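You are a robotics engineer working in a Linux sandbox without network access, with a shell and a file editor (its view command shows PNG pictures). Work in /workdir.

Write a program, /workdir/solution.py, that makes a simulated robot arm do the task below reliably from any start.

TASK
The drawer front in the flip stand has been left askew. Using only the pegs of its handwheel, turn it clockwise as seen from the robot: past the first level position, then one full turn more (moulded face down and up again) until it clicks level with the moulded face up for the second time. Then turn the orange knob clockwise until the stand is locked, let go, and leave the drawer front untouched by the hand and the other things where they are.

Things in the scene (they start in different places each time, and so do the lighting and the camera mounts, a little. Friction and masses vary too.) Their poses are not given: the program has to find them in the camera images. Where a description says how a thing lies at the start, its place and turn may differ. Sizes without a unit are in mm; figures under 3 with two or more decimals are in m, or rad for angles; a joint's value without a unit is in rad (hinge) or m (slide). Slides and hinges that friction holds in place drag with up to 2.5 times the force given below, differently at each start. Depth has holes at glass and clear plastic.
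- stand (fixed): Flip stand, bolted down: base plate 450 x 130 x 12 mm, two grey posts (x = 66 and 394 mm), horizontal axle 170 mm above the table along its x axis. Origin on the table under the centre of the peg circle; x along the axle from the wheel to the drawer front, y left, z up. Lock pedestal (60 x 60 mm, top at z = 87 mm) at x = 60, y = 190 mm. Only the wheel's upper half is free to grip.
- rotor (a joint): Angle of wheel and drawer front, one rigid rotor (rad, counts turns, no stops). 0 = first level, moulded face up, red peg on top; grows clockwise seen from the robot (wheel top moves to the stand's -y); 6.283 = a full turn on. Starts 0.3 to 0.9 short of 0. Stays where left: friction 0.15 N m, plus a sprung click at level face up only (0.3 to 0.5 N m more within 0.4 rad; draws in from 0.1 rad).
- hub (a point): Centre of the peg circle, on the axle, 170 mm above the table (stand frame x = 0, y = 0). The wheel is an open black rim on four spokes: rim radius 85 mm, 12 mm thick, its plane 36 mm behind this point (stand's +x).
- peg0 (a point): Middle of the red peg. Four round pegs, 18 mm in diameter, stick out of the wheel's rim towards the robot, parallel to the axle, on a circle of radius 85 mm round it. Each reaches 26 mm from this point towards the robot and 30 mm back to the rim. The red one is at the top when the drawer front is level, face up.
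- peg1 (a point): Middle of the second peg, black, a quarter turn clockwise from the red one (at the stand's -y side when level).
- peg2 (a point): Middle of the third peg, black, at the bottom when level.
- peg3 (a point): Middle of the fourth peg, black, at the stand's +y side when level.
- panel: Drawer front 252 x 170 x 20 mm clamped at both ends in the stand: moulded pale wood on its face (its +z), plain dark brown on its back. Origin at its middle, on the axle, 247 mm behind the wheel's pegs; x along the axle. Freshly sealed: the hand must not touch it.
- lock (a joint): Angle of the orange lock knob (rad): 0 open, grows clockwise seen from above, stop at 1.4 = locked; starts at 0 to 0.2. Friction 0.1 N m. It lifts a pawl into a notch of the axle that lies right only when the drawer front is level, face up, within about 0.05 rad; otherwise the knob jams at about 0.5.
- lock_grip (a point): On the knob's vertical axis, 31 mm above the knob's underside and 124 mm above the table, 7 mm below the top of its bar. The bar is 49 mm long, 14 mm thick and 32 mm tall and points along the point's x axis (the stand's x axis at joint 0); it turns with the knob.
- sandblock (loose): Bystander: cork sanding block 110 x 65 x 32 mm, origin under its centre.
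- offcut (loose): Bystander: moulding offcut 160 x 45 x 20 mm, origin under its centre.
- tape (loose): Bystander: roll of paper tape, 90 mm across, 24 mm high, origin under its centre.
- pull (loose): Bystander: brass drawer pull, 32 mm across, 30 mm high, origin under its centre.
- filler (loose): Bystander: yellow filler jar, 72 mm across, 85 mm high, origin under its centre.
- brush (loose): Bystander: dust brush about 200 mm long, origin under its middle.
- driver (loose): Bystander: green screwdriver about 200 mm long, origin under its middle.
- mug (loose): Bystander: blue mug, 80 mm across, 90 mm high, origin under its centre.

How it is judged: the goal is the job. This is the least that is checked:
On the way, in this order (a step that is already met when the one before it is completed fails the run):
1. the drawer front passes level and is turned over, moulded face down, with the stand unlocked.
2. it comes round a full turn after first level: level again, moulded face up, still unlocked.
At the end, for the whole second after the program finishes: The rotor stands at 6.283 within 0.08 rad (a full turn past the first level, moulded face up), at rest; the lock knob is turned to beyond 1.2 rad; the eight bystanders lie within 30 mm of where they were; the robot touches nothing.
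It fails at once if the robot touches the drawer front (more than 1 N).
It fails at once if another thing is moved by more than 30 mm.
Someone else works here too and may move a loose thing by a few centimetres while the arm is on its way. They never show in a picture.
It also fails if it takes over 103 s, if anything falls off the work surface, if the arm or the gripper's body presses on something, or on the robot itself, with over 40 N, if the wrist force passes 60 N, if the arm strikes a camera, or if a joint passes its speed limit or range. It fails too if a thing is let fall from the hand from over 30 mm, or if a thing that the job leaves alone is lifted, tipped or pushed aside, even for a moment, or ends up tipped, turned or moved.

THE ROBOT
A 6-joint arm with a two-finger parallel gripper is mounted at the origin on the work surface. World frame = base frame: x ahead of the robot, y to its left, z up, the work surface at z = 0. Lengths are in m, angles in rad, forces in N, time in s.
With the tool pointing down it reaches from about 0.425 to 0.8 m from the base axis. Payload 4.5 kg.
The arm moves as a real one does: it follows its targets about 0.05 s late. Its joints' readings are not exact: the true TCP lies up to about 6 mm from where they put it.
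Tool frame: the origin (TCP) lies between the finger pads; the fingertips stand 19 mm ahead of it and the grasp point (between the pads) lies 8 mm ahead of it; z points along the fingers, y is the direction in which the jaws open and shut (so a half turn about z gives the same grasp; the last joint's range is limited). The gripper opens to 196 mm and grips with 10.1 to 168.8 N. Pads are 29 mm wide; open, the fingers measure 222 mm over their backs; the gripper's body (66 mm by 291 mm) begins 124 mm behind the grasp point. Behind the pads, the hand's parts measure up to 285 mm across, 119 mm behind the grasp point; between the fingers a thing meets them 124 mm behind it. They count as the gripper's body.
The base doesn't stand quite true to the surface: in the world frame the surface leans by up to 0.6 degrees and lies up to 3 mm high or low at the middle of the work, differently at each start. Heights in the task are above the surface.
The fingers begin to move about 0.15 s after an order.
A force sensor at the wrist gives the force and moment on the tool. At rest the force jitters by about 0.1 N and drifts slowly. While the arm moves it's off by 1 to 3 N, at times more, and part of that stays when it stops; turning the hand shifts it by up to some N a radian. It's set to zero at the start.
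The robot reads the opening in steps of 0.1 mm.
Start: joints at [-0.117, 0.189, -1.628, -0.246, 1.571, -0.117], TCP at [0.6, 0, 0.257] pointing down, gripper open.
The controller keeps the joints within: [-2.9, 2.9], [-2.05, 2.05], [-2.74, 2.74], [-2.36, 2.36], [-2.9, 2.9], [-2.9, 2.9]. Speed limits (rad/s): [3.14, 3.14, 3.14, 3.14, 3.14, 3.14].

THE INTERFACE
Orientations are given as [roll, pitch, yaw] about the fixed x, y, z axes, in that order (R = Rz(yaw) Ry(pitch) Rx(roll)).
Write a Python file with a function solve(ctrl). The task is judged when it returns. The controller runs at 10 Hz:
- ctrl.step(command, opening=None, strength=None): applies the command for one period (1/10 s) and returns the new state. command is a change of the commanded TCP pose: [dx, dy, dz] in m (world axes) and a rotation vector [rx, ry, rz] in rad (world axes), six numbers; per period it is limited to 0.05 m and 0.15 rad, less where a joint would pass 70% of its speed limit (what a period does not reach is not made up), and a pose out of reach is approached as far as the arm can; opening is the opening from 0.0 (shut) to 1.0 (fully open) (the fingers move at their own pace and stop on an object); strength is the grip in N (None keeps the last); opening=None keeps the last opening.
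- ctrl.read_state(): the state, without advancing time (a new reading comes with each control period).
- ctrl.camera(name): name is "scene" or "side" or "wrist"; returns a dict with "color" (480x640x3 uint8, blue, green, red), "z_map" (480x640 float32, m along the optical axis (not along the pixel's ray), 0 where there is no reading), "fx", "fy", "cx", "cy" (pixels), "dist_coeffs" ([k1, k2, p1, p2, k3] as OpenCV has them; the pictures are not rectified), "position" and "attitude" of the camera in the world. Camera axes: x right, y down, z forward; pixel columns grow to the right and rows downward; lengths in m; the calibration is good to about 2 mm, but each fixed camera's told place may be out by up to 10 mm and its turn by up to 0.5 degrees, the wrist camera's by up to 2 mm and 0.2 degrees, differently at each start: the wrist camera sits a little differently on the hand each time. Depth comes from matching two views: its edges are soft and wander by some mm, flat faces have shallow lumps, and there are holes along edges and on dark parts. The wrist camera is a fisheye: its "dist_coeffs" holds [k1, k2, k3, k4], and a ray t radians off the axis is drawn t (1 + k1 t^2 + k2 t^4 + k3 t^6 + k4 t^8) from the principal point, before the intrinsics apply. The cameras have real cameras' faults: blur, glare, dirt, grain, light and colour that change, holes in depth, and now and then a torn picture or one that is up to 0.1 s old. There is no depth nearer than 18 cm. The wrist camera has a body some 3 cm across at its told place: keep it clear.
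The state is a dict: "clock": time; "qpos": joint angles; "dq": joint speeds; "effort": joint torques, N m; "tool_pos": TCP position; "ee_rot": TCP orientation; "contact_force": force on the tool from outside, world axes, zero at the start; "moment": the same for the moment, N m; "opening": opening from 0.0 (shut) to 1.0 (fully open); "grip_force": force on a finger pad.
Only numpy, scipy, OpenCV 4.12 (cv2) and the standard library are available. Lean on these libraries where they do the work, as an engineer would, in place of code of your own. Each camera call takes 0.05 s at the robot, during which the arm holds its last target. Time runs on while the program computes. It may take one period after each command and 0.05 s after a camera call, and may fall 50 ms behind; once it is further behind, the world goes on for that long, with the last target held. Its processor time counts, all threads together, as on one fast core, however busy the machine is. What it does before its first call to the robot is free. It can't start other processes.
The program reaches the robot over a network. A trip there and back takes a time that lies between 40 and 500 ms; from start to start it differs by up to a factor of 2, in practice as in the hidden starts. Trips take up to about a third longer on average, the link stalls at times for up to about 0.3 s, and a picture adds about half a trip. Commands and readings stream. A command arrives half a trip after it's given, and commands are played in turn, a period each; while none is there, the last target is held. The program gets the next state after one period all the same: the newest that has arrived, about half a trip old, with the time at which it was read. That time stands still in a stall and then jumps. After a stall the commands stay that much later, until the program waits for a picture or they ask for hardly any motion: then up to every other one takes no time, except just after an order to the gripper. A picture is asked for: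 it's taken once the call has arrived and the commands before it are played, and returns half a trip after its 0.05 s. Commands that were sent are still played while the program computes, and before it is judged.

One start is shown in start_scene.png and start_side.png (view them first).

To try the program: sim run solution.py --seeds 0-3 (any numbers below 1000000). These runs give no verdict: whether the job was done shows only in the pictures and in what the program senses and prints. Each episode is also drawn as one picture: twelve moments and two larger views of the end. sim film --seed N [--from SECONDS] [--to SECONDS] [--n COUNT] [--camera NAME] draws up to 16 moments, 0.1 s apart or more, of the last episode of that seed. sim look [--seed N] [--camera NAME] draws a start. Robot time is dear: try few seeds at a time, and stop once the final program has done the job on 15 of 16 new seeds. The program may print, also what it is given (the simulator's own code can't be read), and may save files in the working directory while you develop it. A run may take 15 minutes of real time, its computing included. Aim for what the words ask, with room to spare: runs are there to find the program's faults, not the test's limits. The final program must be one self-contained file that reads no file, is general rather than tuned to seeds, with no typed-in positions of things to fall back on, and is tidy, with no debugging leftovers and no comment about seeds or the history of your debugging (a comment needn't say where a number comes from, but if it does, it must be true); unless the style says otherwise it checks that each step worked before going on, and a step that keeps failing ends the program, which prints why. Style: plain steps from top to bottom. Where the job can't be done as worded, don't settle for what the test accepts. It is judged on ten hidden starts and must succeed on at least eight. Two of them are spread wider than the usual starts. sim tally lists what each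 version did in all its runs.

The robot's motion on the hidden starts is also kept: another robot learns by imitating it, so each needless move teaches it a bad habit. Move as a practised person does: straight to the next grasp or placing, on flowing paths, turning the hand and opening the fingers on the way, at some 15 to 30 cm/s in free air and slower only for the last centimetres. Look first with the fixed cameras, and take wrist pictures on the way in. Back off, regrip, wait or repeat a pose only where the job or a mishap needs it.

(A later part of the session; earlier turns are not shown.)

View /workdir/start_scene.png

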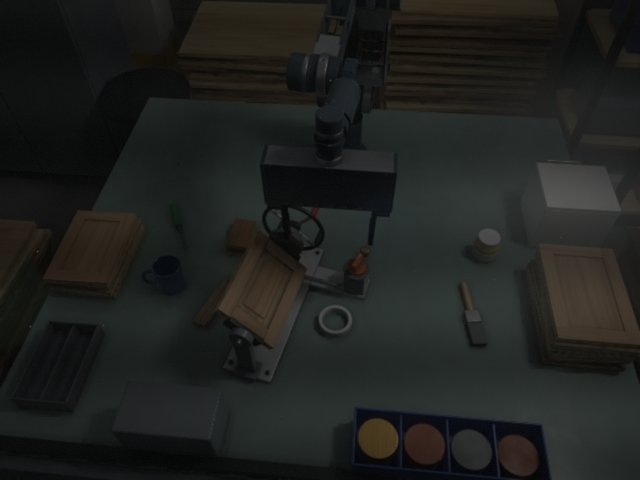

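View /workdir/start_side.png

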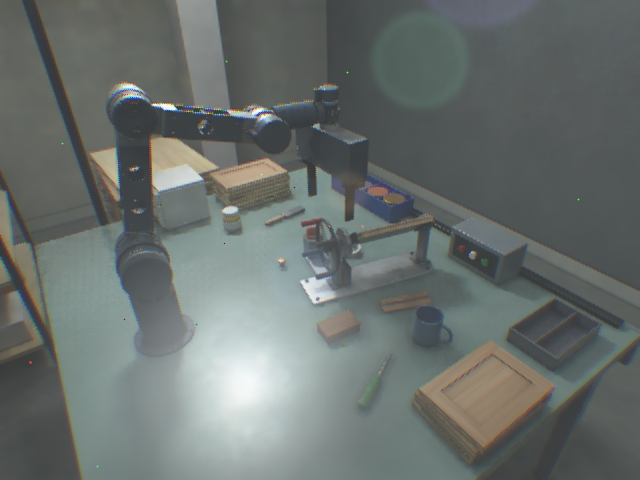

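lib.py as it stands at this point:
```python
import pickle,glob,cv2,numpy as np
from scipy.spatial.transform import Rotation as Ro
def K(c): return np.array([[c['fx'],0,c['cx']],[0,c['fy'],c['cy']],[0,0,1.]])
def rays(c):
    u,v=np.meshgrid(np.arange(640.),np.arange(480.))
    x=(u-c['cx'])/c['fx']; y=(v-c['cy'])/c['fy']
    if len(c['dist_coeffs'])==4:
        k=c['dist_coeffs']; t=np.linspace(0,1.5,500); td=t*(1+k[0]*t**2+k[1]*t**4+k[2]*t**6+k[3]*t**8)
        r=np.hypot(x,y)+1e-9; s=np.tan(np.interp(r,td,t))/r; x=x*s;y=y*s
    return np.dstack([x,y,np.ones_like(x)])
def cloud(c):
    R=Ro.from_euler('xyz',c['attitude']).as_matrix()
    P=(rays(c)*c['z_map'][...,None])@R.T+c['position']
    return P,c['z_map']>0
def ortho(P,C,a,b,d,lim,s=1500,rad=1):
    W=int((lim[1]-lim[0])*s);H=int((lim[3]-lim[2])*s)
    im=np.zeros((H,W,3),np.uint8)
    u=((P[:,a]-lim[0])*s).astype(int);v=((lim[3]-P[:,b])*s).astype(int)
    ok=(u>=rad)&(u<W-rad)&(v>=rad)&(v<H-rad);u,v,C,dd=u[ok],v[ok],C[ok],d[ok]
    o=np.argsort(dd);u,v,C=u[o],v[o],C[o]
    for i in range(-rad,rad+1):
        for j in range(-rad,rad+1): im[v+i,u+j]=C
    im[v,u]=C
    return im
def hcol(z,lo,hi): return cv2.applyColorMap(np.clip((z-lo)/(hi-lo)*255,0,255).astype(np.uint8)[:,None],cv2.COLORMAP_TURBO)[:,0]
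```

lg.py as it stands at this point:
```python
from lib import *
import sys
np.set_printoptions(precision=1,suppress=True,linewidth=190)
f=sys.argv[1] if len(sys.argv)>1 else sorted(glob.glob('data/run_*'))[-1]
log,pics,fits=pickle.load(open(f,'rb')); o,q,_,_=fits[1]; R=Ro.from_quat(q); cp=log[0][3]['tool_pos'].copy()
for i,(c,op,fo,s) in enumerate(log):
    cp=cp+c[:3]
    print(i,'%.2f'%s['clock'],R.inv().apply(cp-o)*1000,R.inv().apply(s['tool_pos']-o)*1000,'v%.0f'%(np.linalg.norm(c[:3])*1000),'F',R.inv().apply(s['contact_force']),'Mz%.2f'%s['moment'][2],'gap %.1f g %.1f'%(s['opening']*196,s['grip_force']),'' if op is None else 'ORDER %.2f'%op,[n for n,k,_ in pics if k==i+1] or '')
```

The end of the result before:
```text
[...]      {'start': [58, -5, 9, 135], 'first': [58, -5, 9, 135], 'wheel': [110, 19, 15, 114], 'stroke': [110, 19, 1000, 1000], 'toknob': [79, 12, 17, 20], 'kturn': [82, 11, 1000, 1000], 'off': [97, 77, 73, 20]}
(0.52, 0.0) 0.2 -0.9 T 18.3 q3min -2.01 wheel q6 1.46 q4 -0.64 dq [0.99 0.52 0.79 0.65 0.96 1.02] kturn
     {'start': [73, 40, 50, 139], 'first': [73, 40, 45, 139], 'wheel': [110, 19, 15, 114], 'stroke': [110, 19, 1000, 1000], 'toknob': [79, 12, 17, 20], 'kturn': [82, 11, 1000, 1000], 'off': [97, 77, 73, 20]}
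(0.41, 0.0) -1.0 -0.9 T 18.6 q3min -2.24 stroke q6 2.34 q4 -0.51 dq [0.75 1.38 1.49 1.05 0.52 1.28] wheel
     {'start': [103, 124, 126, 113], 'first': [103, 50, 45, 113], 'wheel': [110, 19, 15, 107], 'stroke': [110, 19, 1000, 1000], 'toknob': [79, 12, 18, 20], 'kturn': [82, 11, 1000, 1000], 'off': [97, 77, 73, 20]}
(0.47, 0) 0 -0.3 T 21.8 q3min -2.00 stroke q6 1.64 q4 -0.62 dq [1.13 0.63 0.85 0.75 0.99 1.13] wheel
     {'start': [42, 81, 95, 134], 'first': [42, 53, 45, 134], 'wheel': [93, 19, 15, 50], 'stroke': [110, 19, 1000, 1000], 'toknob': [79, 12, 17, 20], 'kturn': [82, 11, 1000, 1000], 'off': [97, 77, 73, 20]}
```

```bash
cd /workdir; cat solution.py wrap.py > dev.py; sim run dev.py --seeds 2,4,16,19
```

```text
seed 2: ran (22.92 s, 0.1 s of it while the program computed)
  peaks (forces smoothed over 0.04 s; joint_speed as a share of its limit): {'wrist_N': 25.61, 'joint_speed': 0.36}
  printed:
    fit [0.4423, -0.0782, 0.0, -0.7469, -0.5889, 0.1] cpu 0.27
    fit [0.4472, -0.0875, 0.0008, -0.7411, -0.588, 0.148] cpu 0.06
    The drawer front starts at -0.59 rad.
    fit [0.4454, -0.0856, 0.0007, -0.7437, 6.2852, 0.1318] cpu 0.06
    fit [0.4464, -0.0819, 0.0006, -0.7443, 6.2849, 1.4] cpu 0.04
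    Locked: knob at 1.40 rad, drawer front at 6.285 rad.
    data/run_1799216238228.pkl
seed 4: ran (23.99 s, 0.13 s of it while the program computed)
  peaks (forces smoothed over 0.04 s; joint_speed as a share of its limit): {'wrist_N': 20.51, 'joint_speed': 0.41}
  printed:
    fit [0.5308, -0.0245, 0.0, -0.5241, -0.6018, 0.1] cpu 0.18
    fit [0.5331, -0.0224, 0.0045, -0.5144, -0.6042, 0.2148] cpu 0.08
    The drawer front starts at -0.60 rad.
    fit [0.5322, -0.0221, 0.0042, -0.5151, 6.2872, 0.1369] cpu 0.08
    fit [0.5311, -0.0194, 0.0041, -0.5169, 6.2878, 1.3782] cpu 0.18
    Locked: knob at 1.38 rad, drawer front at 6.288 rad.
    data/run_1799216239923.pkl
seed 16: ran (22.5 s, 0.06 s of it while the program computed)
  peaks (forces smoothed over 0.04 s; joint_speed as a share of its limit): {'wrist_N': 37.19, 'joint_speed': 0.52}
  printed:
    fit [0.5397, -0.1559, 0.0, 0.5396, -0.8694, 0.1] cpu 0.18
    fit [0.5293, -0.1655, 0.0087, 0.5198, -0.8835, 0.1825] cpu 0.10
    The drawer front starts at -0.88 rad.
    fit [0.5293, -0.1652, 0.0087, 0.5191, 6.2908, 0.1818] cpu 0.07
    fit [0.5271, -0.1633, 0.0084, 0.5196, 6.2895, 1.3984] cpu 0.04
    Locked: knob at 1.40 rad, drawer front at 6.289 rad.
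    data/run_1799216237645.pkl
seed 19: ran (24.21 s, 0.07 s of it while the program computed)
  peaks (forces smoothed over 0.04 s; joint_speed as a share of its limit): {'wrist_N': 29.82, 'joint_speed': 0.44}
  printed:
    fit [0.5064, 0.0165, 0.0, -0.6776, -0.6116, 0.1] cpu 0.18
    fit [0.5208, 0.0177, 0.0024, -0.6887, -0.6267, 0.1796] cpu 0.09
    The drawer front starts at -0.63 rad.
    fit [0.5185, 0.0189, 0.0021, -0.6888, 6.2835, 0.1426] cpu 0.08
    fit [0.5175, 0.0204, 0.0027, -0.6889, 6.2833, 1.3838] cpu 0.06
    Locked: knob at 1.38 rad, drawer front at 6.283 rad.
    data/run_1799216241225.pkl
seed 2 drawn, picture: /workdir/pics/film_10_2.png
seed 4 drawn, picture: /workdir/pics/film_10_4.png
seed 16 drawn, picture: /workdir/pics/film_10_16.png
seed 19 drawn, picture: /workdir/pics/film_10_19.png
4 run
```

```bash
cd /workdir; cat > pk.py <<'E'
from lib import *
import sys
for f in sys.argv[1:]:
    log,pics,fits=pickle.load(open(f,'rb')); F=np.array([np.linalg.norm(l[3]['contact_force']) for l in log]); g=np.array([l[3]['grip_force']>3 for l in log])
    from scipy import ndimage as nd
    L,n=nd.label(g); Q=np.array([l[3]['qpos'] for l in log])
    print(f,'held',[round(F[L==i].max()) for i in range(1,n+1)],'free',round(F[~g].max()),np.where(~g,F,0).argmax(),'q3',Q[:,2].min().round(2),Q[:,2].max().round(2))
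E
python3 pk.py $(ls data/run_* | tail -4); python3 lg.py data/run_1799216237645.pkl | sed -n '12,70p;165,200p'
```

```text
data/run_1799216237645.pkl held [22, 15, 36, 16, 14, 24] free 10 137 q3 -2.29 -1.25
data/run_1799216238228.pkl held [13, 11, 10, 13, 13, 29] free 11 130 q3 -2.22 -1.39
data/run_1799216239923.pkl held [18, 17, 17, 18, 18, 38] free 7 115 q3 -2.05 -1.27
data/run_1799216241225.pkl held [30, 13, 13, 13, 14, 31] free 4 37 q3 -2.21 -1.27
11 1.38 [ -3.7  89.1 281.1] [  4.2  93.9 297.6] v11 F [ 0.7 -1.   0.6] Mz0.02 gap 62.7 g 0.0  
12 1.50 [ -3.9  87.9 277.8] [ -2.5  90.3 284.6] v4 F [ 0.4 -0.8 -0.3] Mz0.01 gap 56.6 g 0.0  
13 1.59 [ -3.9  87.9 277.8] [ -3.4  88.6 280. ] v0 F [ 0.8 -0.1  0.8] Mz0.04 gap 56.1 g 0.0  ['wrist']
14 1.88 [ -3.9  86.7 275.1] [ -3.3  87.7 279.1] v3 F [ 1.3 -0.3  1.7] Mz0.05 gap 56.0 g 0.0  
15 1.98 [ -3.9  83.1 267. ] [ -3.3  86.7 277.2] v9 F [ 1.5 -0.9  1.2] Mz0.06 gap 56.0 g 0.0  
16 2.07 [ -4.   77.3 253.4] [ -3.2  84.2 272. ] v15 F [ 2.5 -0.2  2.6] Mz0.07 gap 56.0 g 0.0  
17 2.17 [ -4.   71.7 239.6] [ -3.2  79.3 260.7] v15 F [ 1.  -0.6  1.5] Mz0.05 gap 56.0 g 0.0 ORDER 0.00 
18 2.27 [ -4.   68.5 231.4] [ -3.5  73.3 245.2] v9 F [2.9 0.2 2.3] Mz0.04 gap 56.0 g 0.0  
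19 2.38 [ -4.   67.5 228.6] [ -4.   69.3 234.4] v3 F [1.7 0.  0.4] Mz0.05 gap 50.0 g 0.0  
20 2.48 [ -4.   67.5 228.6] [ -4.1  67.4 229.8] v0 F [ 1.1 -0.1  1.1] Mz0.05 gap 30.2 g 0.0  
21 2.58 [ -4.   67.5 228.6] [ -3.5  67.8 228.7] v0 F [-3.1  7.6  4.4] Mz-0.33 gap 17.7 g 15.5  
22 2.67 [ -4.   66.1 230.2] [ -3.5  67.8 228.8] v2 F [-2.8  7.5  4.2] Mz-0.32 gap 17.7 g 15.0  
23 2.77 [ -4.   61.6 234.9] [ -3.5  67.4 229.1] v6 F [-6.5 16.2 10.2] Mz-0.73 gap 17.7 g 15.0  
24 2.87 [ -4.   53.5 242. ] [ -3.5  65.2 231.3] v11 F [-7. 19.  8.] Mz-0.78 gap 17.7 g 15.1  
25 2.98 [ -4.   40.8 250. ] [ -3.3  58.2 238.1] v15 F [-4.2 13.2  5.8] Mz-0.36 gap 17.7 g 15.1  
26 3.08 [ -4.   26.9 255.8] [ -3.2  47.6 246. ] v15 F [-3.9 14.5  6.9] Mz-0.29 gap 17.7 g 15.1  
27 3.17 [ -4.   12.2 259.2] [ -3.1  33.7 253.6] v15 F [-7.5 13.8 10.5] Mz-0.25 gap 17.7 g 15.1  
28 3.27 [ -4.   -2.9 259.9] [ -3.1  19.  258.6] v15 F [-3.4  9.8  7.3] Mz-0.02 gap 17.7 g 15.1  
29 3.38 [ -4.  -17.8 258.2] [ -3.1   3.5 260.9] v15 F [-0.1  4.1  5.5] Mz0.04 gap 17.7 g 15.1  
30 3.48 [ -4.  -32.3 253.9] [ -3.  -11.4 260.5] v15 F [-2.5  7.3  8.5] Mz0.07 gap 17.7 g 15.1  
31 3.57 [ -4.  -45.8 247.2] [ -3.  -25.3 257.9] v15 F [1.1 4.1 6.3] Mz0.07 gap 17.7 g 15.1  
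32 3.67 [ -4.  -54.6 241. ] [ -3.  -40.4 251.7] v11 F [-0.4  3.8  6. ] Mz0.03 gap 17.7 g 15.1  
33 3.78 [ -4.  -59.5 236.9] [ -3.  -51.9 244.1] v6 F [1.5 3.6 4.9] Mz-0.04 gap 17.7 g 15.0  
34 3.88 [ -4.  -61.1 235.4] [ -3.  -57.6 239.2] v2 F [1.9 3.3 5. ] Mz-0.06 gap 17.7 g 15.0 ORDER 0.29 
35 3.98 [ -4.  -61.1 235.4] [ -3.1 -60.6 236.4] v0 F [3.2 3.1 3.8] Mz-0.12 gap 17.7 g 15.0 ORDER 0.29 
36 4.08 [ -4.  -61.1 235.4] [ -3.6 -61.4 235.8] v0 F [ 0.7  0.1 -1.4] Mz0.01 gap 22.4 g 0.0  
37 4.18 [ -4.  -62.  238.6] [ -3.9 -61.4 235.8] v3 F [ 1.1  0.1 -0.8] Mz0.02 gap 43.5 g 0.0  
38 4.28 [ -4.  -63.3 248.5] [ -3.9 -61.6 237.6] v10 F [ 0.9  0.6 -0.8] Mz0.01 gap 54.2 g 0.0  
39 4.38 [ -4.  -59.8 264.6] [ -3.9 -62.8 244. ] v17 F [ 0.4  0.6 -2.3] Mz0.02 gap 55.8 g 0.0  
40 4.47 [ -4.  -43.7 281.2] [ -4.6 -62.  257. ] v23 F [ 0.1 -1.6 -1.6] Mz0.01 gap 56.0 g 0.0  
41 4.58 [ -4.  -22.  289.5] [ -4.7 -52.3 274.1] v23 F [ 1.8 -2.6 -1.3] Mz-0.00 gap 56.0 g 0.0  
42 4.67 [ -4.    1.1 291.9] [ -3.7 -33.4 287.9] v23 F [ 1.  -1.3  1.1] Mz0.01 gap 56.0 g 0.0  
43 4.78 [ -4.   24.3 289.1] [ -3.4 -10.3 293.2] v23 F [ 1.9 -0.4  1.8] Mz0.03 gap 56.0 g 0.0  
44 4.88 [ -4.   45.8 280.4] [ -3.3  13.1 292.6] v23 F [ 2.6 -1.9  0.7] Mz0.05 gap 56.0 g 0.0  
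45 4.98 [ -4.   61.6 263.6] [ -3.2  37.3 285.6] v23 F [ 2.1 -1.2  0.4] Mz0.05 gap 56.0 g 0.0  
46 5.07 [ -4.   64.8 247.4] [ -2.9  52.3 274.5] v17 F [ 2.3 -0.2  0.8] Mz0.10 gap 56.0 g 0.0 ORDER 0.00 
47 5.18 [ -4.   63.2 237.5] [ -3.4  63.5 254.7] v10 F [ 1.4 -0.1  0.7] Mz0.06 gap 56.0 g 0.0  
48 5.28 [ -4.   62.2 234.3] [ -3.7  63.7 243.2] v3 F [ 0.8  0.1 -0.6] Mz0.05 gap 51.2 g 0.0  
49 5.38 [ -4.   62.2 234.3] [ -3.6  62.4 237.2] v0 F [ 0.6 -0.6  0.4] Mz0.04 gap 32.0 g 0.0  
50 5.48 [ -4.   62.2 234.3] [ -3.   62.4 235.8] v0 F [-2.1  7.5  5.2] Mz-0.19 gap 17.7 g 15.3  
51 5.57 [ -4.   60.7 235.8] [ -3.   62.4 235.8] v2 F [-1.7  7.3  5.3] Mz-0.19 gap 17.7 g 15.0  
52 5.67 [ -4.   56.2 239.8] [ -3.   62.  236.2] v6 F [-2.  11.6  7.1] Mz-0.24 gap 17.7 g 15.0  
53 5.78 [ -4.   48.  245.8] [ -3.   59.1 238.8] v10 F [-3.  12.4  4.9] Mz-0.23 gap 17.7 g 15.0  
54 5.88 [ -4.   35.4 252.6] [ -2.9  52.8 243.8] v14 F [-3.  13.7  6.6] Mz-0.25 gap 17.7 g 15.1  
55 5.98 [ -4.   21.9 257.2] [ -2.8  40.7 251.4] v14 F [-0.5 10.8  4.5] Mz-0.09 gap 17.7 g 15.1  
56 6.08 [ -4.    7.9 259.6] [ -2.8  27.  257.5] v14 F [-0.4  7.1  3.6] Mz0.02 gap 17.7 g 15.1  
57 6.17 [ -4.   -6.3 259.8] [ -2.8  13.9 260.9] v14 F [-1.1  7.3  6.4] Mz0.03 gap 17.7 g 15.1  
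58 6.28 [ -4.  -20.4 257.6] [ -2.8  -0.4 262.3] v14 F [0.5 6.9 6.9] Mz0.03 gap 17.7 g 15.1  
59 6.38 [ -4.  -34.  253.2] [ -2.7 -14.9 261.3] v14 F [1.5 4.1 6.8] Mz0.05 gap 17.7 g 15.1  
60 6.47 [ -4.  -46.6 246.6] [ -2.7 -28.7 257.8] v14 F [1.2 3.3 6.7] Mz0.01 gap 17.7 g 15.1  
61 6.58 [ -4.  -55.  240.7] [ -2.7 -41.8 252.2] v10 F [0.6 4.7 6.2] Mz0.00 gap 17.7 g 15.1  
62 6.67 [ -4.  -59.6 236.8] [ -2.8 -51.9 245.4] v6 F [2.4 4.2 3.7] Mz-0.07 gap 17.7 g 15.0  
63 6.77 [ -4.  -61.1 235.4] [ -2.8 -57.6 240.6] v2 F [3.1 2.5 3. ] Mz-0.14 gap 17.7 g 15.0 ORDER 0.29 
64 6.88 [ -4.  -61.1 235.4] [ -2.8 -60.8 237.6] v0 F [4.  3.  3.8] Mz-0.20 gap 17.7 g 15.0 ORDER 0.29 
65 6.97 [ -4.  -61.1 235.4] [ -3.6 -61.6 236.6] v0 F [ 0.9 -0.1 -1.1] Mz0.02 gap 22.4 g 0.0  
66 7.08 [ -4.  -62.  238.6] [ -3.9 -61.7 236.6] v3 F [ 1.3  0.2 -0.5] Mz0.01 gap 43.5 g 0.0  
67 7.18 [ -4.  -63.3 248.5] [ -4.1 -61.7 238. ] v10 F [ 1.2  0.3 -1.6] Mz-0.01 gap 54.5 g 0.0  
68 7.27 [ -4.  -59.8 264.6] [ -4.  -62.6 243.2] v17 F [ 0.5 -0.1 -2.6] Mz0.01 gap 55.7 g 0.0  
69 7.38 [ -4.  -43.7 281.2] [ -4.6 -61.7 258.4] v23 F [ 1.5 -1.4 -1. ] Mz0.01 gap 56.0 g 0.0  
164 16.88 [ 47.3 191.4 222.7] [ 37.9 154.8 265.5] v25 F [ 0.8 -0.7  0.4] Mz0.04 gap 56.0 g 0.0  
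165 16.98 [ 49.  197.3 205.9] [ 42.7 172.6 249.1] v18 F [0.1 0.  1.3] Mz-0.01 gap 56.0 g 0.0  
166 17.07 [ 49.3 198.4 195.3] [ 46.9 187.1 229.8] v11 F [1.9 1.  0.8] Mz0.02 gap 56.0 g 0.0  
167 17.18 [ 49.3 198.2 191.7] [ 48.9 195.9 210.1] v4 F [ 0.9  2.3 -0.9] Mz0.03 gap 56.0 g 0.0  
168 17.27 [ 49.3 198.2 191.7] [ 49.3 197.8 199. ] v0 F [ 0.4 -0.6 -0.4] Mz0.02 gap 56.0 g 0.0  ['wrist']
169 17.64 [ 50.5 197.7 188.5] [ 49.7 197.6 193. ] v3 F [ 0.5 -0.3  0.7] Mz0.02 gap 56.0 g 0.0  
170 17.74 [ 53.5 196.3 178.9] [ 50.7 197.3 190.8] v10 F [ 0.6 -0.1  0.9] Mz0.02 gap 56.0 g 0.0  
171 17.83 [ 57.5 194.1 162.4] [ 53.2 196.2 183.7] v17 F [ 1.3 -0.5  1.4] Mz0.02 gap 56.0 g 0.0  
172 17.93 [ 59.9 192.1 145.6] [ 56.9 194.2 169.6] v17 F [ 0.8 -1.5  1.9] Mz0.03 gap 56.0 g 0.0 ORDER 0.00 
173 18.05 [ 60.4 191.1 135.4] [ 60.  192.5 151. ] v10 F [ 0.6  0.2 -0.1] Mz0.04 gap 56.0 g 0.0  
174 18.14 [ 60.4 190.8 132. ] [ 60.5 191.7 139.2] v3 F [ 0.7 -1.3 -0. ] Mz0.03 gap 49.8 g 0.0  
175 18.23 [ 60.4 190.8 132. ] [ 60.5 191.3 133.5] v0 F [ 0.8 -1.  -1. ] Mz0.02 gap 32.0 g 0.0  
176 18.34 [ 60.4 190.8 132. ] [ 61.5 192.9 132.1] v0 F [-9.  11.5 18. ] Mz-0.23 gap 14.8 g 15.4  
177 18.44 [ 60.3 191.  132.4] [ 61.4 192.8 132.1] v0 F [-7.7 15.4 17.2] Mz-0.22 gap 14.8 g 15.5  
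178 18.55 [ 60.1 191.3 132.7] [ 61.3 193.  132.2] v0 F [-2.7 10.9  9.6] Mz0.00 gap 14.8 g 15.3  
179 18.63 [ 60.1 191.6 132.9] [ 61.2 193.1 132.3] v0 F [4.7 5.4 0.3] Mz0.16 gap 14.8 g 14.9  
180 18.73 [ 60.3 191.6 132.9] [ 61.  193.3 132.4] v0 F [ 14.   -1.8 -18. ] Mz0.47 gap 14.8 g 14.6  
181 18.84 [ 60.7 191.6 132.6] [ 61.1 193.4 132.5] v1 F [ 14.1  -2.3 -18.5] Mz0.49 gap 14.8 g 14.6  
182 18.94 [ 61.  191.5 132.2] [ 61.4 193.4 132.4] v1 F [ 7.9  1.6 -9.6] Mz0.28 gap 14.8 g 14.8  
183 19.04 [ 61.2 191.5 132. ] [ 61.6 193.3 132.3] v0 F [ 3.9  5.7 -4.4] Mz0.14 gap 14.8 g 14.9  
184 19.14 [ 61.3 191.5 131.9] [ 61.8 193.2 132.3] v0 F [-0.4  9.9  2.9] Mz-0.06 gap 14.8 g 15.1  
185 19.24 [ 61.4 191.7 132. ] [ 62.  193.3 132.2] v0 F [-1.5  8.5  3.2] Mz-0.08 gap 14.8 g 15.1  
186 19.34 [ 61.4 191.8 132.1] [ 62.2 193.3 132.3] v0 F [-0.6  7.   0.9] Mz-0.02 gap 14.8 g 15.1  
187 19.44 [ 61.4 191.8 132.1] [ 62.2 193.4 132.3] v0 F [ 3.3  5.3 -2.8] Mz0.07 gap 14.8 g 15.0  
188 19.54 [ 61.5 191.9 132. ] [ 62.3 193.4 132.3] v0 F [ 5.5  2.9 -6.7] Mz0.13 gap 14.8 g 14.9  
189 19.64 [ 61.6 191.9 131.9] [ 62.4 193.3 132.3] v0 F [ 5.3  2.9 -8. ] Mz0.12 gap 14.8 g 14.9  
190 19.74 [ 61.7 191.9 131.7] [ 62.6 193.2 132.3] v0 F [ 5.3  2.9 -6.5] Mz0.10 gap 14.8 g 14.9  
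191 19.84 [ 61.9 192.  131.6] [ 62.7 193.2 132.3] v0 F [ 3.6  4.5 -4.7] Mz0.03 gap 14.8 g 15.0  
192 19.94 [ 61.9 192.  131.6] [ 62.8 193.1 132.2] v0 F [ 1.5  5.3 -1.1] Mz0.01 gap 14.8 g 15.0 ORDER 0.29 
193 20.04 [ 61.9 192.  131.6] [ 62.8 193.1 132.2] v0 F [ 1.5  6.4 -0.4] Mz-0.04 gap 14.8 g 15.0  
194 20.14 [ 61.9 192.  131.6] [ 62.7 192.9 132.2] v0 F [-0.4  2.5  0.3] Mz-0.03 gap 16.3 g 0.0  
195 20.24 [ 61.9 192.  131.6] [ 62.2 191.8 132.4] v0 F [-1.6  1.9  0.3] Mz-0.04 gap 33.5 g 0.0  
196 20.34 [ 62.2 192.1 135. ] [ 62.1 191.6 132.4] v3 F [-1.6  1.9  0.6] Mz-0.04 gap 51.8 g 0.0  
197 20.44 [ 62.9 192.9 145.2] [ 61.9 191.7 132.8] v10 F [-1.2  2.1 -1. ] Mz-0.01 gap 55.5 g 0.0  
198 20.54 [ 64.  195.8 162. ] [ 61.8 191.9 137.7] v17 F [-1.6  1.7 -1.2] Mz-0.03 gap 56.0 g 0.0  
199 20.64 [ 64.7 200.2 178.5] [ 62.7 193.1 150. ] v17 F [-1.7  2.1 -1.9] Mz-0.02 gap 56.0 g 0.0
```

```bash
cd /workdir; python3 lg.py data/run_1799216237645.pkl | sed -n '78,98p'; echo; python3 lg.py data/run_1799216241225.pkl | sed -n '14,42p;170,200p'; echo;  python3 lg.py data/run_1799216239923.pkl | sed -n '175,205p'
```

```text
77 8.18 [ -4.   62.2 234.3] [ -4.2  65.1 247.7] v3 F [ 0.4  0.5 -0.6] Mz0.03 gap 51.2 g 0.0  
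78 8.28 [ -4.   62.2 234.3] [ -3.1  62.5 243.3] v0 F [ 1.1 -0.9  1.3] Mz0.07 gap 32.0 g 0.0  
79 8.38 [ -4.   62.2 234.3] [ -2.3  62.9 237.4] v0 F [-6.8 20.5 16.8] Mz-0.65 gap 17.7 g 12.1  
80 8.47 [ -4.   60.7 235.8] [ -2.1  62.7 237. ] v2 F [-11.5  25.5  22.2] Mz-0.98 gap 17.7 g 15.0  
81 8.58 [ -4.   56.2 239.8] [ -2.1  62.7 237. ] v6 F [-11.1  26.4  22. ] Mz-0.96 gap 17.7 g 15.0  
82 8.68 [ -4.   48.  245.8] [ -2.1  62.  237.7] v10 F [-8.7 25.  19.6] Mz-0.79 gap 17.7 g 15.1  
83 8.78 [ -4.   35.4 252.6] [ -2.1  58.8 240.3] v14 F [-0.2 15.   6.6] Mz-0.10 gap 17.7 g 15.1  
84 8.82 [ -4.   21.9 257.2] [ -2.1  55.7 242.5] v14 F [-0.8 14.3  7.2] Mz-0.17 gap 17.7 g 15.1  
85 8.82 [ -4.    7.9 259.6] [ -2.1  55.7 242.5] v14 F [-0.8 14.3  7.2] Mz-0.17 gap 17.7 g 15.1  
86 9.07 [ -4.   -6.3 259.8] [ -2.   27.1 258. ] v14 F [4.6 8.  4.2] Mz0.10 gap 17.7 g 15.1  
87 9.18 [ -4.  -20.4 257.6] [ -2.   11.8 261.8] v14 F [2.5 7.3 5.6] Mz0.06 gap 17.7 g 15.1  
88 9.28 [ -4.  -34.  253.2] [ -2.   -2.7 262.8] v14 F [2.5 5.5 4.7] Mz0.04 gap 17.7 g 15.1  
89 9.38 [ -4.  -46.6 246.6] [ -2.  -18.1 261. ] v14 F [2.4 6.  4.9] Mz-0.02 gap 17.7 g 15.1  
90 9.48 [ -4.  -55.  240.7] [ -2.1 -31.9 257. ] v10 F [3.  4.5 6.3] Mz-0.06 gap 17.7 g 15.1  
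91 9.57 [ -4.  -59.6 236.8] [ -2.2 -43.8 251.4] v6 F [4.8 3.3 6.6] Mz-0.14 gap 17.7 g 15.1  
92 9.67 [ -4.  -61.1 235.4] [ -2.2 -52.5 245.3] v2 F [4.1 3.3 4.4] Mz-0.21 gap 17.7 g 15.0 ORDER 0.29 
93 9.78 [ -4.  -61.1 235.4] [ -2.3 -58.8 240. ] v0 F [5.8 1.4 4.7] Mz-0.28 gap 17.7 g 15.0 ORDER 0.29 
94 9.88 [ -4.  -61.1 235.4] [ -2.3 -61.1 237.6] v0 F [6.5 0.8 4.5] Mz-0.38 gap 17.7 g 15.0  
95 9.97 [ -4.  -61.1 235.4] [ -3.4 -61.7 236.9] v0 F [ 0.8  0.4 -1.3] Mz0.04 gap 23.8 g 0.0  
96 10.07 [ -4.  -62.  238.6] [ -3.8 -61.8 236.9] v3 F [ 1.2  0.4 -0.5] Mz0.02 gap 45.3 g 0.0  
97 10.18 [ -4.  -63.3 248.5] [ -3.8 -61.8 236.9] v10 F [ 1.6 -0.3 -0.3] Mz-0.01 gap 54.9 g 0.0  

13 1.75 [-23.5  60.  299.2] [-23.4  61.  302.9] v0 F [ 0.9 -0.3 -3.5] Mz-0.02 gap 56.1 g 0.0  ['wrist']
14 2.08 [-21.7  59.9 296.4] [-23.5  60.4 299.7] v3 F [ 0.4  0.4 -0.2] Mz0.00 gap 56.0 g 0.0  
15 2.19 [-16.6  59.3 287.8] [-22.7  60.3 298.8] v10 F [-0.  -0.1  0.2] Mz-0.00 gap 56.0 g 0.0  
16 2.28 [ -9.7  57.5 272.6] [-19.8  60.1 295.1] v17 F [-0.1  1.1  1.6] Mz-0.02 gap 56.0 g 0.0  
17 2.40 [ -5.2  54.5 256.7] [-12.7  58.9 282.2] v17 F [-0.7 -1.2  0. ] Mz0.00 gap 56.0 g 0.0 ORDER 0.00 
18 2.44 [ -4.1  52.1 246.9] [-10.2  58.  275.9] v10 F [ 2.  -0.4 -2.4] Mz0.05 gap 56.0 g 0.0  
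19 2.44 [ -4.   51.2 243.7] [-10.2  58.  275.9] v3 F [ 2.  -0.4 -2.4] Mz0.05 gap 56.0 g 0.0  
20 2.69 [ -4.   51.2 243.7] [ -5.2  54.1 256.7] v0 F [0.9 0.  0. ] Mz0.00 gap 37.3 g 0.0  
21 2.78 [ -4.   51.2 243.7] [ -4.   54.5 253.5] v0 F [-1.2 28.4  6.2] Mz-0.09 gap 17.7 g 10.6  
22 2.88 [ -4.   49.6 244.8] [ -3.7  57.5 249.6] v2 F [-6.1 18.6 22.9] Mz-0.32 gap 17.7 g 15.0  
23 2.99 [ -4.   44.5 248. ] [ -3.5  57.6 248.5] v6 F [-4.3 18.  21.8] Mz-0.22 gap 17.7 g 15.0  
24 3.09 [ -4.   35.6 252.6] [ -3.5  57.6 248.5] v10 F [-4.3 18.2 21.4] Mz-0.20 gap 17.7 g 15.0  
25 3.19 [ -4.   22.4 257.2] [ -3.5  56.9 249. ] v14 F [-3.2 21.1 18.4] Mz-0.09 gap 17.7 g 15.0  
26 3.29 [ -4.    8.6 259.6] [ -3.5  53.4 251.3] v14 F [-3.  20.7 17.4] Mz-0.13 gap 17.7 g 15.0  
27 3.39 [ -4.   -5.4 259.9] [ -3.5  45.9 255.3] v14 F [-2.9 18.1 19.3] Mz-0.14 gap 17.7 g 15.1  
28 3.48 [ -4.  -19.3 257.9] [ -3.4  35.5 259.7] v14 F [-1.9 22.2 17.7] Mz-0.06 gap 17.7 g 15.1  
29 3.58 [ -4.  -32.6 253.8] [ -3.3  21.2 263.2] v14 F [-5.8 13.4 19.8] Mz-0.14 gap 17.7 g 15.1  
30 3.69 [ -4.  -45.2 247.5] [ -3.3   4.9 264.4] v14 F [-11.5   4.8  22.8] Mz-0.09 gap 17.7 g 15.0  
31 3.79 [ -4.  -53.5 241.9] [ -3.3  -9.  263.2] v10 F [-7.9  8.9 18.5] Mz0.07 gap 17.7 g 15.1  
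32 3.90 [ -4.  -58.1 238.1] [ -3.2 -25.1 258.9] v6 F [-11.5   0.1  18.8] Mz0.30 gap 17.7 g 15.0  
33 3.98 [ -4.  -59.6 236.8] [ -3.2 -37.2 253.3] v2 F [-14.5  -3.7  17.8] Mz0.51 gap 17.7 g 15.0 ORDER 0.29 
34 4.10 [ -4.  -59.6 236.8] [ -3.4 -49.5 245.6] v0 F [-2.6  1.5  5.6] Mz0.21 gap 17.7 g 15.0 ORDER 0.29 
35 4.19 [ -4.  -59.6 236.8] [ -3.4 -55.1 241. ] v0 F [-2.5  3.3  4.5] Mz0.16 gap 17.7 g 15.0  
36 4.28 [ -4.  -59.6 236.8] [ -3.4 -58.  238.5] v0 F [-0.6  1.8  3.9] Mz0.11 gap 17.7 g 15.0  
37 4.35 [ -4.  -59.6 236.8] [ -3.4 -59.  237.6] v0 F [-0.3  2.6  3.5] Mz0.03 gap 18.0 g 0.9  
38 4.49 [ -4.  -59.6 236.8] [ -3.7 -59.8 236.8] v0 F [0.4 0.4 0. ] Mz0.00 gap 41.7 g 0.0  
39 4.59 [ -4.  -60.4 240. ] [ -3.7 -59.8 236.8] v3 F [ 0.4  0.5 -0. ] Mz-0.00 gap 54.2 g 0.0  
40 4.69 [ -4.  -61.4 250. ] [ -3.7 -59.8 236.8] v10 F [ 0.4  0.5 -0.1] Mz-0.00 gap 55.8 g 0.0  
41 4.79 [ -4.  -57.4 266. ] [ -3.7 -59.8 236.8] v17 F [ 0.4  0.3 -0.2] Mz-0.03 gap 56.0 g 0.0  
169 17.59 [  3.   27.9 305.2] [ -3.9  -0.2 261.4] v25 F [ 0.5 -0.2 -1.7] Mz-0.01 gap 56.0 g 0.0  
170 17.69 [  9.3  51.7 309. ] [ -3.8   0.4 267.9] v25 F [ 0.6  0.5 -3.2] Mz-0.02 gap 56.0 g 0.0  
171 17.80 [ 15.7  75.6 306. ] [ -2.4   5.9 284.1] v25 F [ 0.8  0.5 -0.6] Mz-0.01 gap 56.0 g 0.0  
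172 17.90 [ 22.   98.7 298.8] [  1.9  20.9 300.9] v25 F [-1.2 -0.5 -0.2] Mz-0.03 gap 56.0 g 0.0  
173 17.99 [ 27.9 120.8 288.6] [  7.7  41.5 309.4] v25 F [1.3 0.1 3.3] Mz-0.01 gap 56.0 g 0.0  
174 18.07 [ 33.6 141.6 276. ] [ 12.8  61.4 309.4] v25 F [ 1.6 -0.9  0.3] Mz0.01 gap 56.0 g 0.0  
175 18.18 [ 38.8 160.9 260.9] [ 18.9  85.  304.1] v25 F [ 1.8  0.7 -1.6] Mz-0.01 gap 56.0 g 0.0  
176 18.29 [ 43.5 178.  243.3] [ 25.7 111.1 293.4] v25 F [-0.5 -1.   0.4] Mz-0.01 gap 56.0 g 0.0  
177 18.39 [ 47.3 191.5 222.7] [ 31.3 132.3 281.6] v25 F [ 1.2  0.8 -0.4] Mz0.00 gap 56.0 g 0.0  
178 18.50 [ 49.  197.3 206. ] [ 37.2 153.9 266.3] v18 F [1.4 0.6 0.3] Mz-0.01 gap 56.0 g 0.0  
179 18.57 [ 49.3 198.3 195.3] [ 40.9 167.5 254. ] v11 F [ 1.5 -0.1  0.1] Mz-0.02 gap 56.0 g 0.0  
180 18.69 [ 49.3 198.2 191.8] [ 45.9 185.5 231.7] v4 F [0.5 0.2 0.8] Mz-0.02 gap 56.0 g 0.0  
181 18.79 [ 49.3 198.2 191.8] [ 48.2 194.6 212.6] v0 F [-0.1  0.1 -1.7] Mz-0.01 gap 56.0 g 0.0  ['wrist']
182 19.28 [ 50.2 197.6 188.5] [ 49.5 198.2 192.1] v3 F [ 0.6  0.3 -0.3] Mz-0.02 gap 56.0 g 0.0  
183 19.38 [ 52.4 196.1 178.6] [ 49.7 198.4 191.8] v10 F [0.1 0.3 1.4] Mz-0.02 gap 56.0 g 0.0  
184 19.50 [ 55.4 193.7 162. ] [ 51.  198.2 186. ] v17 F [0.5 1.  1.6] Mz0.00 gap 56.0 g 0.0  
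185 19.58 [ 57.2 191.7 145.1] [ 53.1 196.5 175.6] v17 F [-0.1  1.8  1.8] Mz-0.01 gap 56.0 g 0.0 ORDER 0.00 
186 19.69 [ 57.6 190.6 134.9] [ 55.8 193.5 156.7] v10 F [ 1.1  0.8 -1.4] Mz-0.01 gap 56.0 g 0.0  
187 19.80 [ 57.6 190.3 131.5] [ 56.7 191.1 139.9] v3 F [ 1.4 -1.9 -2.5] Mz-0.00 gap 53.4 g 0.0  
188 19.89 [ 57.6 190.3 131.5] [ 56.9 190.3 132.6] v0 F [ 1.1  0.1 -1.8] Mz-0.01 gap 37.3 g 0.0  
189 19.99 [ 57.6 190.3 131.5] [ 57.2 190.9 131.3] v0 F [ 11.3  24.6 -14.4] Mz-0.01 gap 15.9 g 14.5  
190 20.09 [ 57.8 190.8 131.2] [ 57.1 191.7 131.3] v1 F [  5.8  10.8 -11. ] Mz0.14 gap 15.1 g 14.4  
191 20.18 [ 58. 191. 131.] [ 57.1 191.7 131.3] v0 F [ 5.1 10.4 -9.3] Mz0.15 gap 15.1 g 14.4  
192 20.28 [ 58.1 191.2 130.8] [ 57.2 191.8 131.2] v0 F [-1.1  4.3 -1.3] Mz0.09 gap 15.1 g 14.5  
193 20.39 [ 58.2 191.3 130.8] [ 57.3 191.9 131.2] v0 F [-3.6  1.9  2.3] Mz0.03 gap 15.0 g 14.5  
194 20.50 [ 58.2 191.3 130.8] [ 57.4 192.  131.2] v0 F [-3.7  0.6  3.1] Mz0.02 gap 15.0 g 14.5  
195 20.60 [ 58.2 191.2 130.9] [ 57.5 192.  131.2] v0 F [-4.8  0.3  2.5] Mz0.04 gap 15.0 g 14.5  
196 20.70 [ 58.2 191.2 130.9] [ 57.6 192.  131.2] v0 F [-2.7  0.4 -0.2] Mz0.04 gap 15.0 g 14.5  
197 20.80 [ 58.2 191.1 130.9] [ 57.7 192.  131.2] v0 F [-0.8  1.9 -1.1] Mz0.05 gap 15.0 g 14.5  
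198 20.89 [ 58.2 191.1 130.9] [ 57.8 192.  131.1] v0 F [0.7 3.  0.3] Mz0.05 gap 15.0 g 14.5  
199 20.98 [ 58.2 191.1 130.9] [ 58.  192.  131.1] v0 F [-3.1 -1.4  4. ] Mz0.06 gap 15.0 g 14.5  

174 18.02 [ 43.9 178.  243.4] [ 25.2 107.  296.3] v25 F [-1.3  1.4  2.1] Mz-0.02 gap 56.0 g 0.0  
175 18.13 [ 47.6 191.7 222.8] [ 31.4 130.3 283.9] v25 F [-1.   1.6  1.3] Mz-0.03 gap 56.0 g 0.0  
176 18.23 [ 49.3 197.6 206. ] [ 36.4 148.9 271.3] v18 F [-0.   2.  -0.2] Mz-0.04 gap 56.0 g 0.0  
177 18.33 [ 49.6 198.7 195.4] [ 41.9 168.9 253.8] v11 F [-0.2  1.3 -1.5] Mz-0.02 gap 56.0 g 0.0  
178 18.43 [ 49.6 198.5 191.8] [ 45.8 183.3 236.5] v4 F [-1.4  1.5  1.8] Mz-0.02 gap 56.0 g 0.0  
179 18.53 [ 49.6 198.5 191.8] [ 48.7 194.5 215.5] v0 F [-0.3  2.3 -0.7] Mz-0.04 gap 56.0 g 0.0  ['wrist']
180 19.04 [ 50.6 198.  188.6] [ 50.1 198.6 192.9] v3 F [-1.1  1.6  0.6] Mz-0.01 gap 56.0 g 0.0  
181 19.14 [ 53.2 196.4 178.8] [ 50.5 198.9 191.9] v10 F [-0.6  1.9  1.4] Mz-0.04 gap 56.0 g 0.0  
182 19.23 [ 56.7 194.  162.2] [ 51.6 198.7 187.7] v17 F [-2.2  1.9  2.7] Mz-0.03 gap 56.0 g 0.0  
183 19.34 [ 58.8 191.9 145.4] [ 55.1 196.5 173.4] v17 F [-0.5  2.4  3. ] Mz-0.03 gap 56.0 g 0.0 ORDER 0.00 
184 19.44 [ 59.3 190.8 135.2] [ 57.7 193.7 155.8] v10 F [-2.8  0.7 -0.1] Mz-0.02 gap 56.0 g 0.0  
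185 19.54 [ 59.3 190.5 131.8] [ 58.7 191.5 140.5] v3 F [-1.8  1.4 -1.8] Mz-0.05 gap 53.4 g 0.0  
186 19.64 [ 59.3 190.5 131.8] [ 58.8 190.7 133.2] v0 F [-1.   1.4 -1.3] Mz-0.02 gap 35.5 g 0.0  
187 19.74 [ 59.3 190.5 131.8] [ 59.1 192.6 132.2] v0 F [ 14.5  28.1 -21.6] Mz0.16 gap 15.1 g 15.4  
188 19.82 [ 59.6 191.1 131.4] [ 59.2 192.9 132.2] v1 F [  6.2  14.8 -10.4] Mz0.11 gap 15.1 g 14.4  
189 19.95 [ 59.8 191.3 131.2] [ 59.3 193.  132.1] v0 F [ 1.1 11.7 -3.9] Mz0.08 gap 15.1 g 14.5  
190 20.05 [ 59.9 191.6 131.1] [ 59.4 193.1 132.1] v0 F [-1.9  7.2  1.3] Mz0.01 gap 15.1 g 14.6  
191 20.13 [ 59.9 191.7 131.1] [ 59.4 193.2 132. ] v0 F [-4.   5.9  2.9] Mz-0.01 gap 15.1 g 14.6  
192 20.24 [ 59.9 191.8 131.2] [ 59.5 193.2 132. ] v0 F [-4.7  5.1  3.8] Mz-0.02 gap 15.1 g 14.6  
193 20.34 [ 59.9 191.8 131.2] [ 59.6 193.2 132. ] v0 F [-4.7  3.9  3.7] Mz-0.02 gap 15.1 g 14.6  
194 20.44 [ 59.8 191.9 131.3] [ 59.7 193.2 132. ] v0 F [-2.5  5.5  1.7] Mz-0.00 gap 15.1 g 14.6  
195 20.54 [ 59.8 191.9 131.4] [ 59.7 193.1 132. ] v0 F [-2.   4.9  0.6] Mz0.01 gap 15.1 g 14.6  
196 20.65 [ 59.8 192.  131.4] [ 59.8 193.  132. ] v0 F [-2.1  6.1  0.5] Mz0.02 gap 15.1 g 14.6  
197 20.74 [ 59.8 192.  131.4] [ 59.8 193.  132. ] v0 F [-1.7  5.3 -0. ] Mz-0.01 gap 15.1 g 14.6  
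198 20.82 [ 59.8 192.  131.4] [ 59.9 192.9 132. ] v0 F [-1.8  4.9  1.7] Mz0.00 gap 15.1 g 14.6  
199 20.94 [ 59.8 192.1 131.4] [ 60.1 192.9 131.9] v0 F [-8.4  0.2  8.7] Mz0.03 gap 15.0 g 14.7  
200 21.05 [ 59.7 192.  131.6] [ 60.2 192.8 131.9] v0 F [-7.3  0.8  9. ] Mz0.07 gap 15.0 g 14.7  
201 21.13 [ 59.5 192.  131.8] [ 60.2 192.7 131.9] v0 F [-7.1  1.5  9.5] Mz0.05 gap 15.0 g 14.7  
202 21.23 [ 59.4 192.  131.9] [ 60.1 192.6 131.9] v0 F [-4.   3.   6.1] Mz0.05 gap 15.1 g 14.7  
203 21.34 [ 59.4 192.  131.9] [ 60.1 192.6 131.9] v0 F [-1.7  4.8  3.2] Mz0.02 gap 15.1 g 14.7 ORDER 0.29 
204 21.44 [ 59.4 192.  131.9] [ 60.  192.5 132. ] v0 F [ 2.   7.  -0.2] Mz0.00 gap 15.1 g 14.7
```

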